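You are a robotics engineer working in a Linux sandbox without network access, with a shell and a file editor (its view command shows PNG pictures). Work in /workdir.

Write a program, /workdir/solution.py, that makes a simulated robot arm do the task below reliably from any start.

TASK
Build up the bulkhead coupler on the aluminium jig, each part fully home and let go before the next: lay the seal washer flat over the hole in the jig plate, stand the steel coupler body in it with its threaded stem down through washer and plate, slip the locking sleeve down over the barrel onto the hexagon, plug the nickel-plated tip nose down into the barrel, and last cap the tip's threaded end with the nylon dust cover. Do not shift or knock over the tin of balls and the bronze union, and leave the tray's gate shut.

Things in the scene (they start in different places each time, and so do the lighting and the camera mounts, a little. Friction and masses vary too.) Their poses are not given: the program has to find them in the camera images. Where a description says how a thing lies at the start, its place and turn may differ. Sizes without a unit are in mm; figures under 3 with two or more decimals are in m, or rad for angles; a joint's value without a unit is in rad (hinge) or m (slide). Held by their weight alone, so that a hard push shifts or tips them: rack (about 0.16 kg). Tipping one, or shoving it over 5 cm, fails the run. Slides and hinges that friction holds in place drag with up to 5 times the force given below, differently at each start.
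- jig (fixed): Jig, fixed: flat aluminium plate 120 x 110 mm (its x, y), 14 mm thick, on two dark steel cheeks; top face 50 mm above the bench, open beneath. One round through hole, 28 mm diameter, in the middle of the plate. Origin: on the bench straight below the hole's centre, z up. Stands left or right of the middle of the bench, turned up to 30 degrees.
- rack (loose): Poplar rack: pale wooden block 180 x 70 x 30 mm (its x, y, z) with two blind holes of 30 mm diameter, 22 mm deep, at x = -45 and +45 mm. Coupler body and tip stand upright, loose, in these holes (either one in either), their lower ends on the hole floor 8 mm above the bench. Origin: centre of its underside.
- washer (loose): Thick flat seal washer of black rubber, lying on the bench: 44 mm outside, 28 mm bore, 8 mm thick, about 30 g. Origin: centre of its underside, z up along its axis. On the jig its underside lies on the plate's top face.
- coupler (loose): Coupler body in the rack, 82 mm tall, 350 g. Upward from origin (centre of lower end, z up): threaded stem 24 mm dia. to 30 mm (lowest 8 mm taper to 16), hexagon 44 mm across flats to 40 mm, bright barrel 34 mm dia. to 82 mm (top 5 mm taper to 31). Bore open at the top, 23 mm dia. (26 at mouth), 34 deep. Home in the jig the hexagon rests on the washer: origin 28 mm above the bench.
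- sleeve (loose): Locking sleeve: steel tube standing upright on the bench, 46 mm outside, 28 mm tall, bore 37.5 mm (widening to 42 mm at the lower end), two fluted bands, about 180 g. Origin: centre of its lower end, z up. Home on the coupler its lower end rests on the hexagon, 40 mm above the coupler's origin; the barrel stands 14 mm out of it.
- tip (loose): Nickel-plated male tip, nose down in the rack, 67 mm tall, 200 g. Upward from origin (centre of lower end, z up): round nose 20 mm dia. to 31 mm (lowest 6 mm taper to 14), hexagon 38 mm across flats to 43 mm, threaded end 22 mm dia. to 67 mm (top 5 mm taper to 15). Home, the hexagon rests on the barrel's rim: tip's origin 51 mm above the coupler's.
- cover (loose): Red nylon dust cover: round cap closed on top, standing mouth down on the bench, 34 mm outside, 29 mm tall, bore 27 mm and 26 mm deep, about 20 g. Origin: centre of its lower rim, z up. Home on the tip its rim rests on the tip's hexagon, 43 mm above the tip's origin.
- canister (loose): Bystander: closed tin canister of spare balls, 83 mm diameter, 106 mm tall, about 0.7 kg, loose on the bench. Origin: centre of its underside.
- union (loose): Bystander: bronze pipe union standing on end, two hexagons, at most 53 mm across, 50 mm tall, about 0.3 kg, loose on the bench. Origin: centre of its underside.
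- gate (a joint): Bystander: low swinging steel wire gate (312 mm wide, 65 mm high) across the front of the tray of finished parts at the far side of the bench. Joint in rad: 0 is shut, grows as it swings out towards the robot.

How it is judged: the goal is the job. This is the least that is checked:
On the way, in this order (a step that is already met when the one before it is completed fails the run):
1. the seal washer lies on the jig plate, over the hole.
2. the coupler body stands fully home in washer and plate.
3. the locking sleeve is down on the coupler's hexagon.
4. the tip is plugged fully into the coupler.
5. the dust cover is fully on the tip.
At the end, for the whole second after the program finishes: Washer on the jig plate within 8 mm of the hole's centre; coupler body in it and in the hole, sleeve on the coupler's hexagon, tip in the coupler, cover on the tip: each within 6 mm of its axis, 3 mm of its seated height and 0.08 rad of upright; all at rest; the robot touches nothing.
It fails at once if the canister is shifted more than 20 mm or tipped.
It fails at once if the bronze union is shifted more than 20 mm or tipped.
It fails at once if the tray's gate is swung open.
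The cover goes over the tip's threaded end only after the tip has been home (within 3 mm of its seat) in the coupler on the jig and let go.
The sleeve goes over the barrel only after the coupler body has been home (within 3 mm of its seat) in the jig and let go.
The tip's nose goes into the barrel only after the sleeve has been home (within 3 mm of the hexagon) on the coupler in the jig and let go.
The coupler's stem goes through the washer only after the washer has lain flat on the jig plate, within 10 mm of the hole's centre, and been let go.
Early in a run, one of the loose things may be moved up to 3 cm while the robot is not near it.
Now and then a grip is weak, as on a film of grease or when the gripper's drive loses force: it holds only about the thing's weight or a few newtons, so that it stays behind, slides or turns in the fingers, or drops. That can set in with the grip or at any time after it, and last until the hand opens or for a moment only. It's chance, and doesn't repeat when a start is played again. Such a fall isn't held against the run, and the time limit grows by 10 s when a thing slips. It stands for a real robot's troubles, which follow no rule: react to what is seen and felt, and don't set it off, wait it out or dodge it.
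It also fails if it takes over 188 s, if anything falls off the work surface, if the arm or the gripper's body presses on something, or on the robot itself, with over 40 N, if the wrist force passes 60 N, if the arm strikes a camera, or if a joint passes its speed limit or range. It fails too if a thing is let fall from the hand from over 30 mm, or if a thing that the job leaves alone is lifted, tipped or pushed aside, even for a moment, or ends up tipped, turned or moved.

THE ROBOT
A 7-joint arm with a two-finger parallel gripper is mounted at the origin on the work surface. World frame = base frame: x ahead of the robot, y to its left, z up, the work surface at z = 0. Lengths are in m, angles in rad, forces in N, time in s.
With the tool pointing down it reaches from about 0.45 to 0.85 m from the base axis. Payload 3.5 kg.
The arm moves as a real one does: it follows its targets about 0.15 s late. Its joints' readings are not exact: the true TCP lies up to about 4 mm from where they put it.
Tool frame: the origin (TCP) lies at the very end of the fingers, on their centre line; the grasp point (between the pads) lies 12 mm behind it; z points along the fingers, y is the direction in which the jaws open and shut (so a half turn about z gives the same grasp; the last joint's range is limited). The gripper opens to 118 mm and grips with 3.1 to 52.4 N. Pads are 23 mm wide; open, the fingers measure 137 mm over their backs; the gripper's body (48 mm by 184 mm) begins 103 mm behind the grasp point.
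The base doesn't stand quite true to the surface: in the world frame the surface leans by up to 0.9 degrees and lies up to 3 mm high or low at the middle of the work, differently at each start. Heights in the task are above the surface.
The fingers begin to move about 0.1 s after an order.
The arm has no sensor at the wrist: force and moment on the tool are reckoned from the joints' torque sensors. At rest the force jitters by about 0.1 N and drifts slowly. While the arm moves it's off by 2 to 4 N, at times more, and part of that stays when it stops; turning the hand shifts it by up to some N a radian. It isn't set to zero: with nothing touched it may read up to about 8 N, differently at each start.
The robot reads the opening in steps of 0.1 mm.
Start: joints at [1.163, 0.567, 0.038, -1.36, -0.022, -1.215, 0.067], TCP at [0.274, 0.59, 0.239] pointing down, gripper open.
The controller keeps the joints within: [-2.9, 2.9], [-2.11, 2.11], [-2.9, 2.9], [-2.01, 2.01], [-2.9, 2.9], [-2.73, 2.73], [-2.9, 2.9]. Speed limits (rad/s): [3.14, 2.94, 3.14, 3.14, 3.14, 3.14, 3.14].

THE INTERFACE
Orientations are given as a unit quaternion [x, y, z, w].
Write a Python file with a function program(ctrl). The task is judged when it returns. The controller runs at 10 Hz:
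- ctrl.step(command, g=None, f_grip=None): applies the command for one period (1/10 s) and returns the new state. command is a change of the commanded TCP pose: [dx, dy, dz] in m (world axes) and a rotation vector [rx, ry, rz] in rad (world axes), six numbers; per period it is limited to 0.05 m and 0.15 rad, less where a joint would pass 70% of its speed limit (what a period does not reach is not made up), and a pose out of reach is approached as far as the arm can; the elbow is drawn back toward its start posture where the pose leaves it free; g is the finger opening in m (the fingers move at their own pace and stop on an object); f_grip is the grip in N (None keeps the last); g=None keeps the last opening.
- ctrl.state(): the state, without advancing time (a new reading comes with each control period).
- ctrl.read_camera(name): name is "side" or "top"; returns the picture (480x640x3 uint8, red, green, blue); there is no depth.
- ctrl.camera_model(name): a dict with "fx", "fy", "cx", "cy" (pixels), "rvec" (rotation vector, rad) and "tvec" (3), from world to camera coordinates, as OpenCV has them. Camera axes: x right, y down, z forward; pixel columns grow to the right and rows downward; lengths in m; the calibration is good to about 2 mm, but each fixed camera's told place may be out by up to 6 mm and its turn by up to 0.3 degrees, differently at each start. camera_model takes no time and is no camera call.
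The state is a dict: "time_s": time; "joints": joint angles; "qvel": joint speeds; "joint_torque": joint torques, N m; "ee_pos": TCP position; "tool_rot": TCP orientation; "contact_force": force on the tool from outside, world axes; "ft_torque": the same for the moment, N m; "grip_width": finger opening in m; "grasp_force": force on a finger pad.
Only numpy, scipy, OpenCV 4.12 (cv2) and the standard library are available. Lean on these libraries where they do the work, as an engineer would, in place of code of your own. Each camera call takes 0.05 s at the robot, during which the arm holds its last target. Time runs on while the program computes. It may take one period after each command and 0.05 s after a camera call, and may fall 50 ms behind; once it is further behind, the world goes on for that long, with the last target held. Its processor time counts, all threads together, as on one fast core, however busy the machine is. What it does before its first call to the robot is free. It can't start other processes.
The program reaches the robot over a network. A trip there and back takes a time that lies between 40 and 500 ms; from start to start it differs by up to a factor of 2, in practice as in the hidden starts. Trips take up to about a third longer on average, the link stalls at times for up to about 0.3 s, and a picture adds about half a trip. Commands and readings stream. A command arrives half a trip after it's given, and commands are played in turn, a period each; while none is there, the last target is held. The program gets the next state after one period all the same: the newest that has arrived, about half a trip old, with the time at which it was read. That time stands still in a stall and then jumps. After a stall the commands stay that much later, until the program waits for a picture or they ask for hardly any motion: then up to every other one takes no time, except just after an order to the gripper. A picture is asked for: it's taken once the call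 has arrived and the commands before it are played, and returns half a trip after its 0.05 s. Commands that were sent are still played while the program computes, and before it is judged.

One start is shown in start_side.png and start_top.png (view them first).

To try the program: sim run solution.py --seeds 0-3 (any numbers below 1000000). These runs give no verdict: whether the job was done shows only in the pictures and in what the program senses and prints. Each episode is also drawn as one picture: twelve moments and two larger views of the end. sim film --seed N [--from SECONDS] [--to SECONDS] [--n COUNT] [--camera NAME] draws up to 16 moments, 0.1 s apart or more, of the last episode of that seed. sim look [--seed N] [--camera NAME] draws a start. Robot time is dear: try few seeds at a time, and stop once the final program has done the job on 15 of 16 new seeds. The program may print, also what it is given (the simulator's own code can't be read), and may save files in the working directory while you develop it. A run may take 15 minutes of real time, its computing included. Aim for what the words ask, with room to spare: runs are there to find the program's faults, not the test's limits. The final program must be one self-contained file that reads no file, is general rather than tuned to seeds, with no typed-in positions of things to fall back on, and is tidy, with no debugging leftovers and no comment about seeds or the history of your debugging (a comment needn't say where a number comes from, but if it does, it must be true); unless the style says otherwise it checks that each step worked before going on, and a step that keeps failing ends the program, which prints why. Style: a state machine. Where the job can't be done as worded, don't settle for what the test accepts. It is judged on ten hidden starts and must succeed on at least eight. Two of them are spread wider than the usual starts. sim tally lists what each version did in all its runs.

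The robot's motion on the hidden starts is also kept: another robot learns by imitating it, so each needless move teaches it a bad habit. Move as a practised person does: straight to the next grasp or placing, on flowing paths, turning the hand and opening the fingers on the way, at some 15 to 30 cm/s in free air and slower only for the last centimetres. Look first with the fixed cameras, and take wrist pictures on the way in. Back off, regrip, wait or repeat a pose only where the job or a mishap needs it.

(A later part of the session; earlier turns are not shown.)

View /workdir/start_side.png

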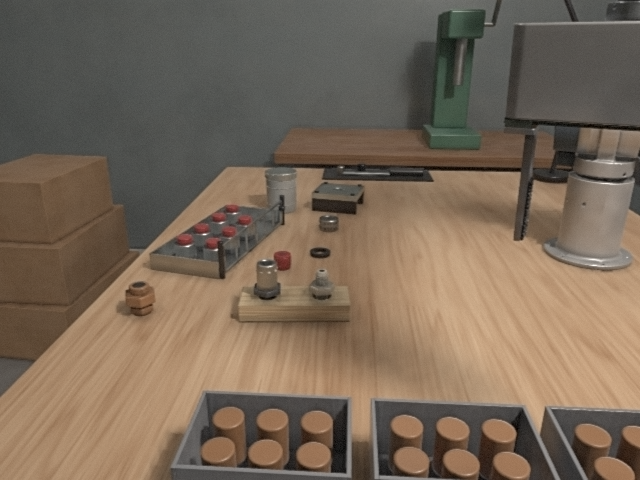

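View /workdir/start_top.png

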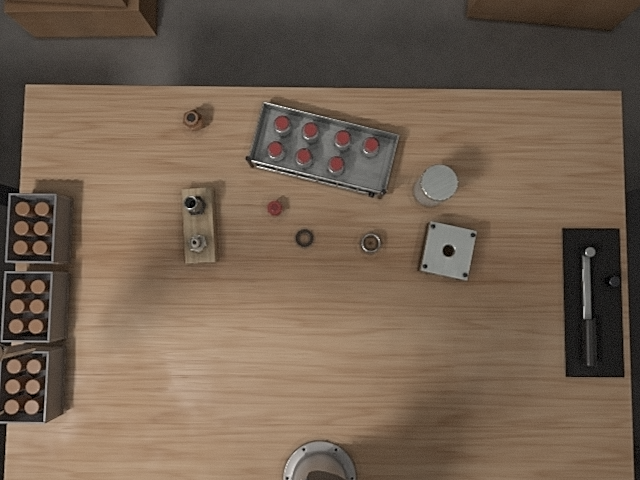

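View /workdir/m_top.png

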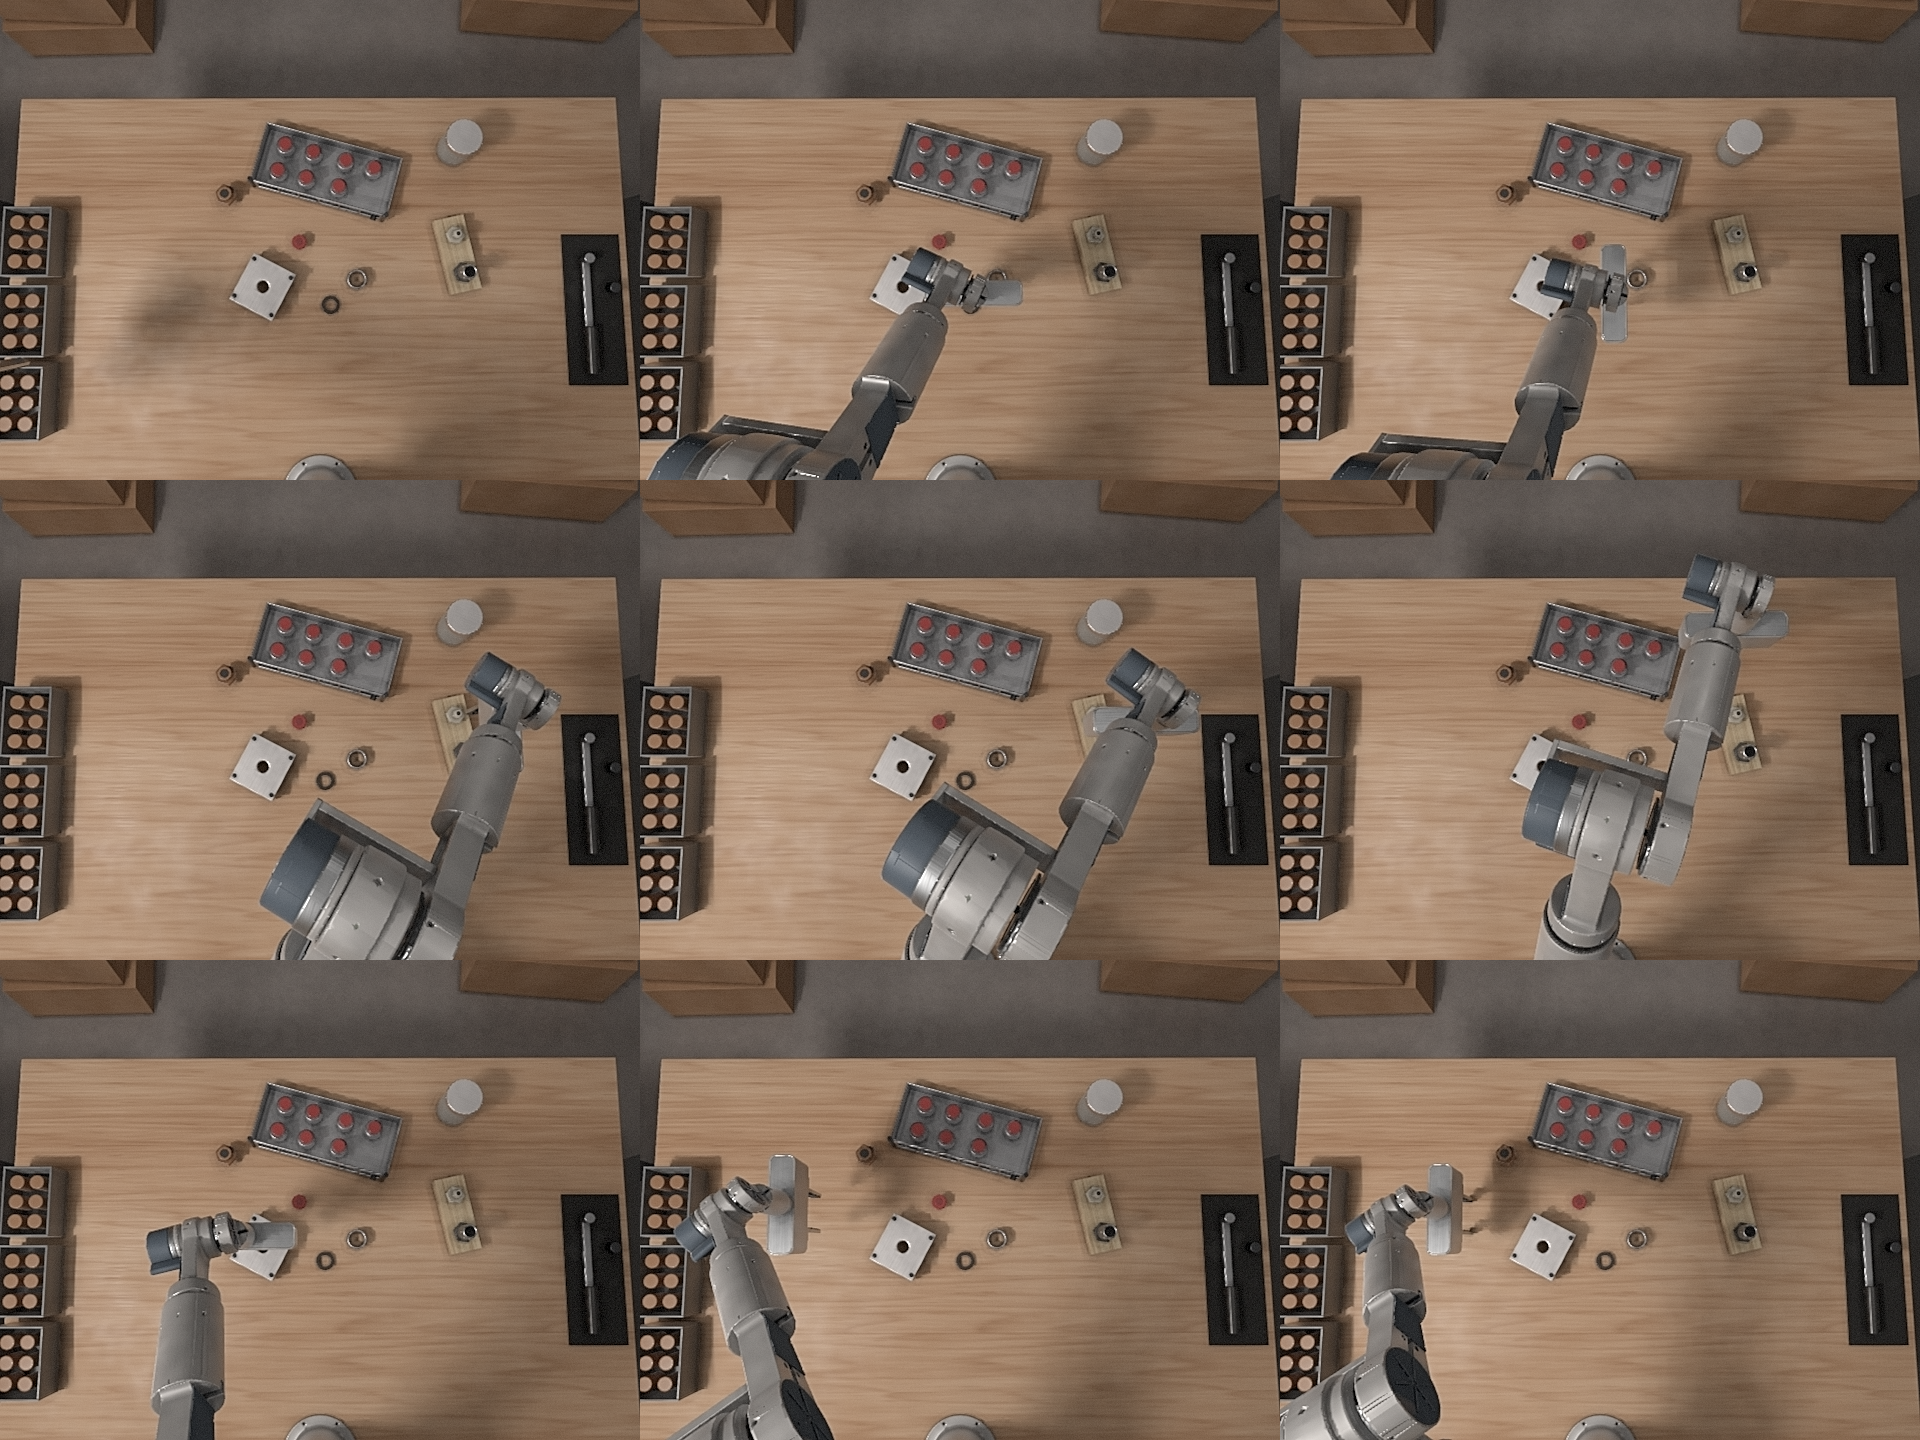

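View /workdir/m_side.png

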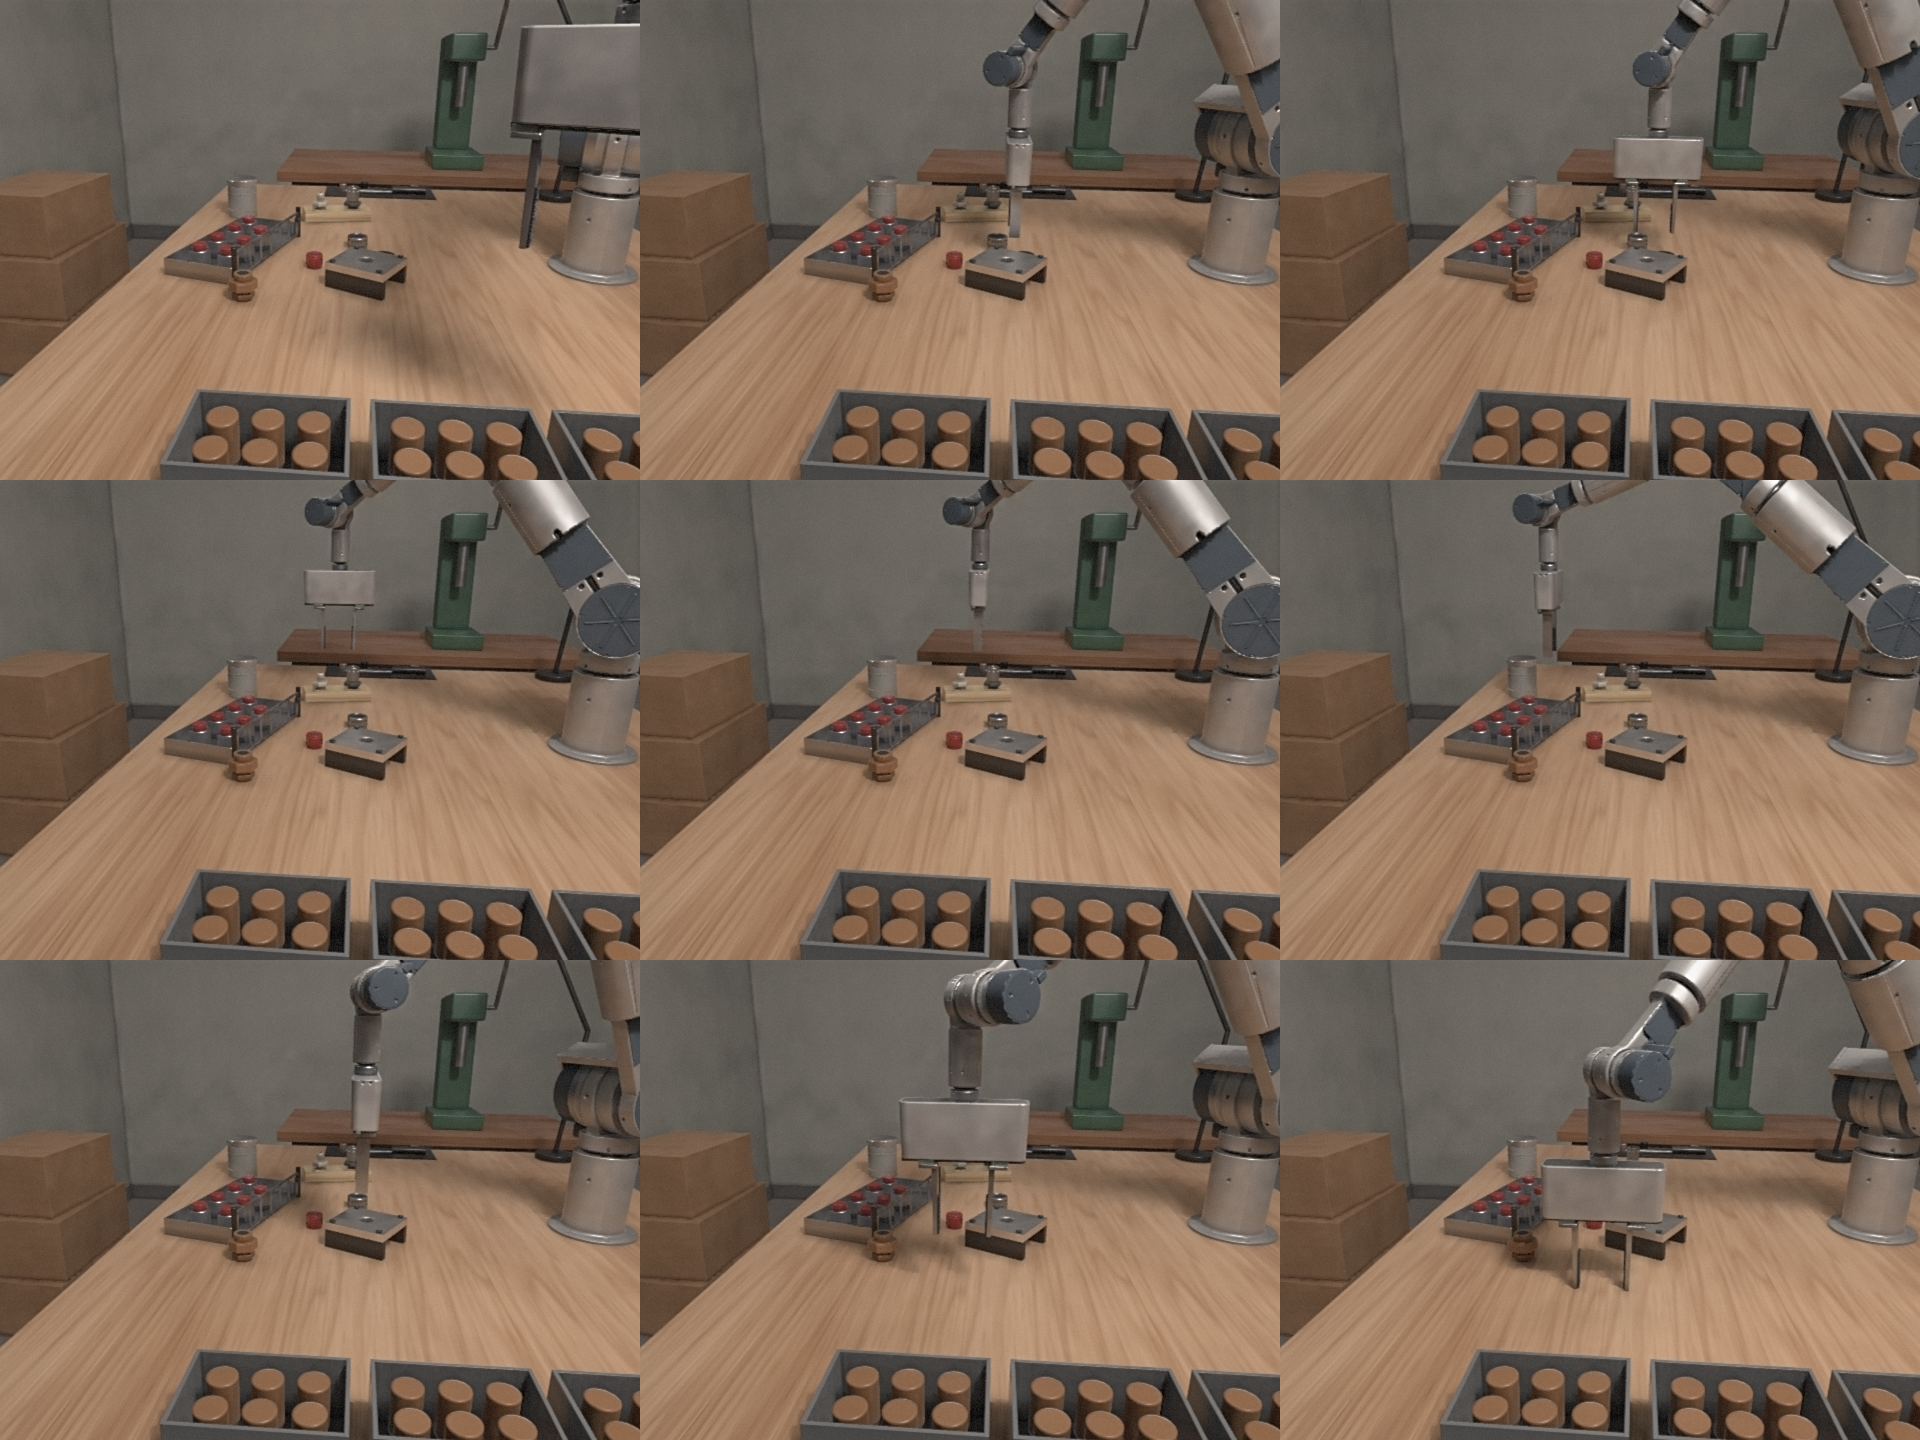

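```bash
cd /workdir; cat > t1.py <<'E'
import pickle,numpy as np,cv2
from scipy.spatial.transform import Rotation as Rot
d=pickle.load(open('data/p1.pkl','rb'))
def proj(m,P): return cv2.projectPoints(np.array(P,float).reshape(-1,3),m['rvec'],m['tvec'],np.array([[m['fx'],0,m['cx']],[0,m['fy'],m['cy']],[0,0,1]]),None)[0].reshape(-1,2)
out=[]
for c,i,K in [('side',0,3),('side',8,4),('side',2,6),('top',2,6),('top',7,6),('top',1,6)]:
    p=d['pics'][i];s=p['s2'];R=Rot.from_quat(s['tool_rot']).as_matrix();m=d['m'][c]
    L=[[x,y,z] for x in(-.024,.024) for y in(-.092,.092) for z in(-.115,-.2)]+[[x,y*(s['grip_width']/2+e),0] for x in(-.0115,.0115) for y in(-1,1) for e in (0,.0095)]
    uv=proj(m,s['ee_pos']+np.array(L)@R.T); c0=proj(m,s['ee_pos']+R@[0,0,-.12])[0]
    o=c0-400/K; M=np.array([[K,0,-K*o[0]],[0,K,-K*o[1]]])
    im=cv2.warpAffine(p[c][:,:,::-1],M,(660,800),flags=cv2.INTER_CUBIC) if i==0 else None
    o=c0-np.array([330,400])/K; M=np.array([[K,0,-K*o[0]],[0,K,-K*o[1]]])
    im=cv2.warpAffine(p[c][:,:,::-1],M,(660,800),flags=cv2.INTER_CUBIC)
    for q in uv: cv2.circle(im,tuple(np.round((q-o)*K).astype(int)),2,(0,255,0),-1)
    out.append(im)
cv2.imwrite('z.png',np.vstack([np.hstack(out[:3]),np.hstack(out[3:])]))
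for p in d['pics']:print(p['s2']['joints'].round(2), (p['s']['ee_pos']-p['s2']['ee_pos']).round(4),p['s']['time_s'],p['s2']['time_s'])
E
python3 t1.py
```

View /workdir/z.png

```text
[ 1.16  0.57  0.04 -1.36 -0.02 -1.22  0.07] [0. 0. 0.] 0.6917 0.8083
[ 0.34  0.65 -0.48 -1.95  0.48 -0.66 -0.44] [-0. -0.  0.] 5.55 5.6583
[ 0.2   0.57 -0.27 -2.    0.26 -0.6  -1.81] [0.0001 0.     0.    ] 9.0083 9.1083
[-0.41  0.67 -0.13 -1.46  0.1  -1.01 -2.14] [0.     0.0001 0.    ] 11.7917 11.9
[-0.34  0.71 -0.26 -1.44  0.2  -1.02 -0.64] [ 0.0005 -0.0003  0.0004] 15.275 15.375
[-0.26  0.88 -0.06 -1.04  0.05 -1.22 -0.32] [0.0003 0.0008 0.    ] 17.2667 17.375
[ 0.41  0.49 -0.11 -1.88  0.07 -0.78  0.25] [ 0.     -0.0001  0.    ] 20.7583 20.8583
[ 0.44  0.65  0.21 -1.6  -0.16 -0.91 -0.86] [-0.      0.0001  0.    ] 24.45 24.5583
[ 0.55  0.8   0.05 -1.62 -0.05 -0.73 -0.95] [-0.  0. -0.] 28.8333 28.9333
```

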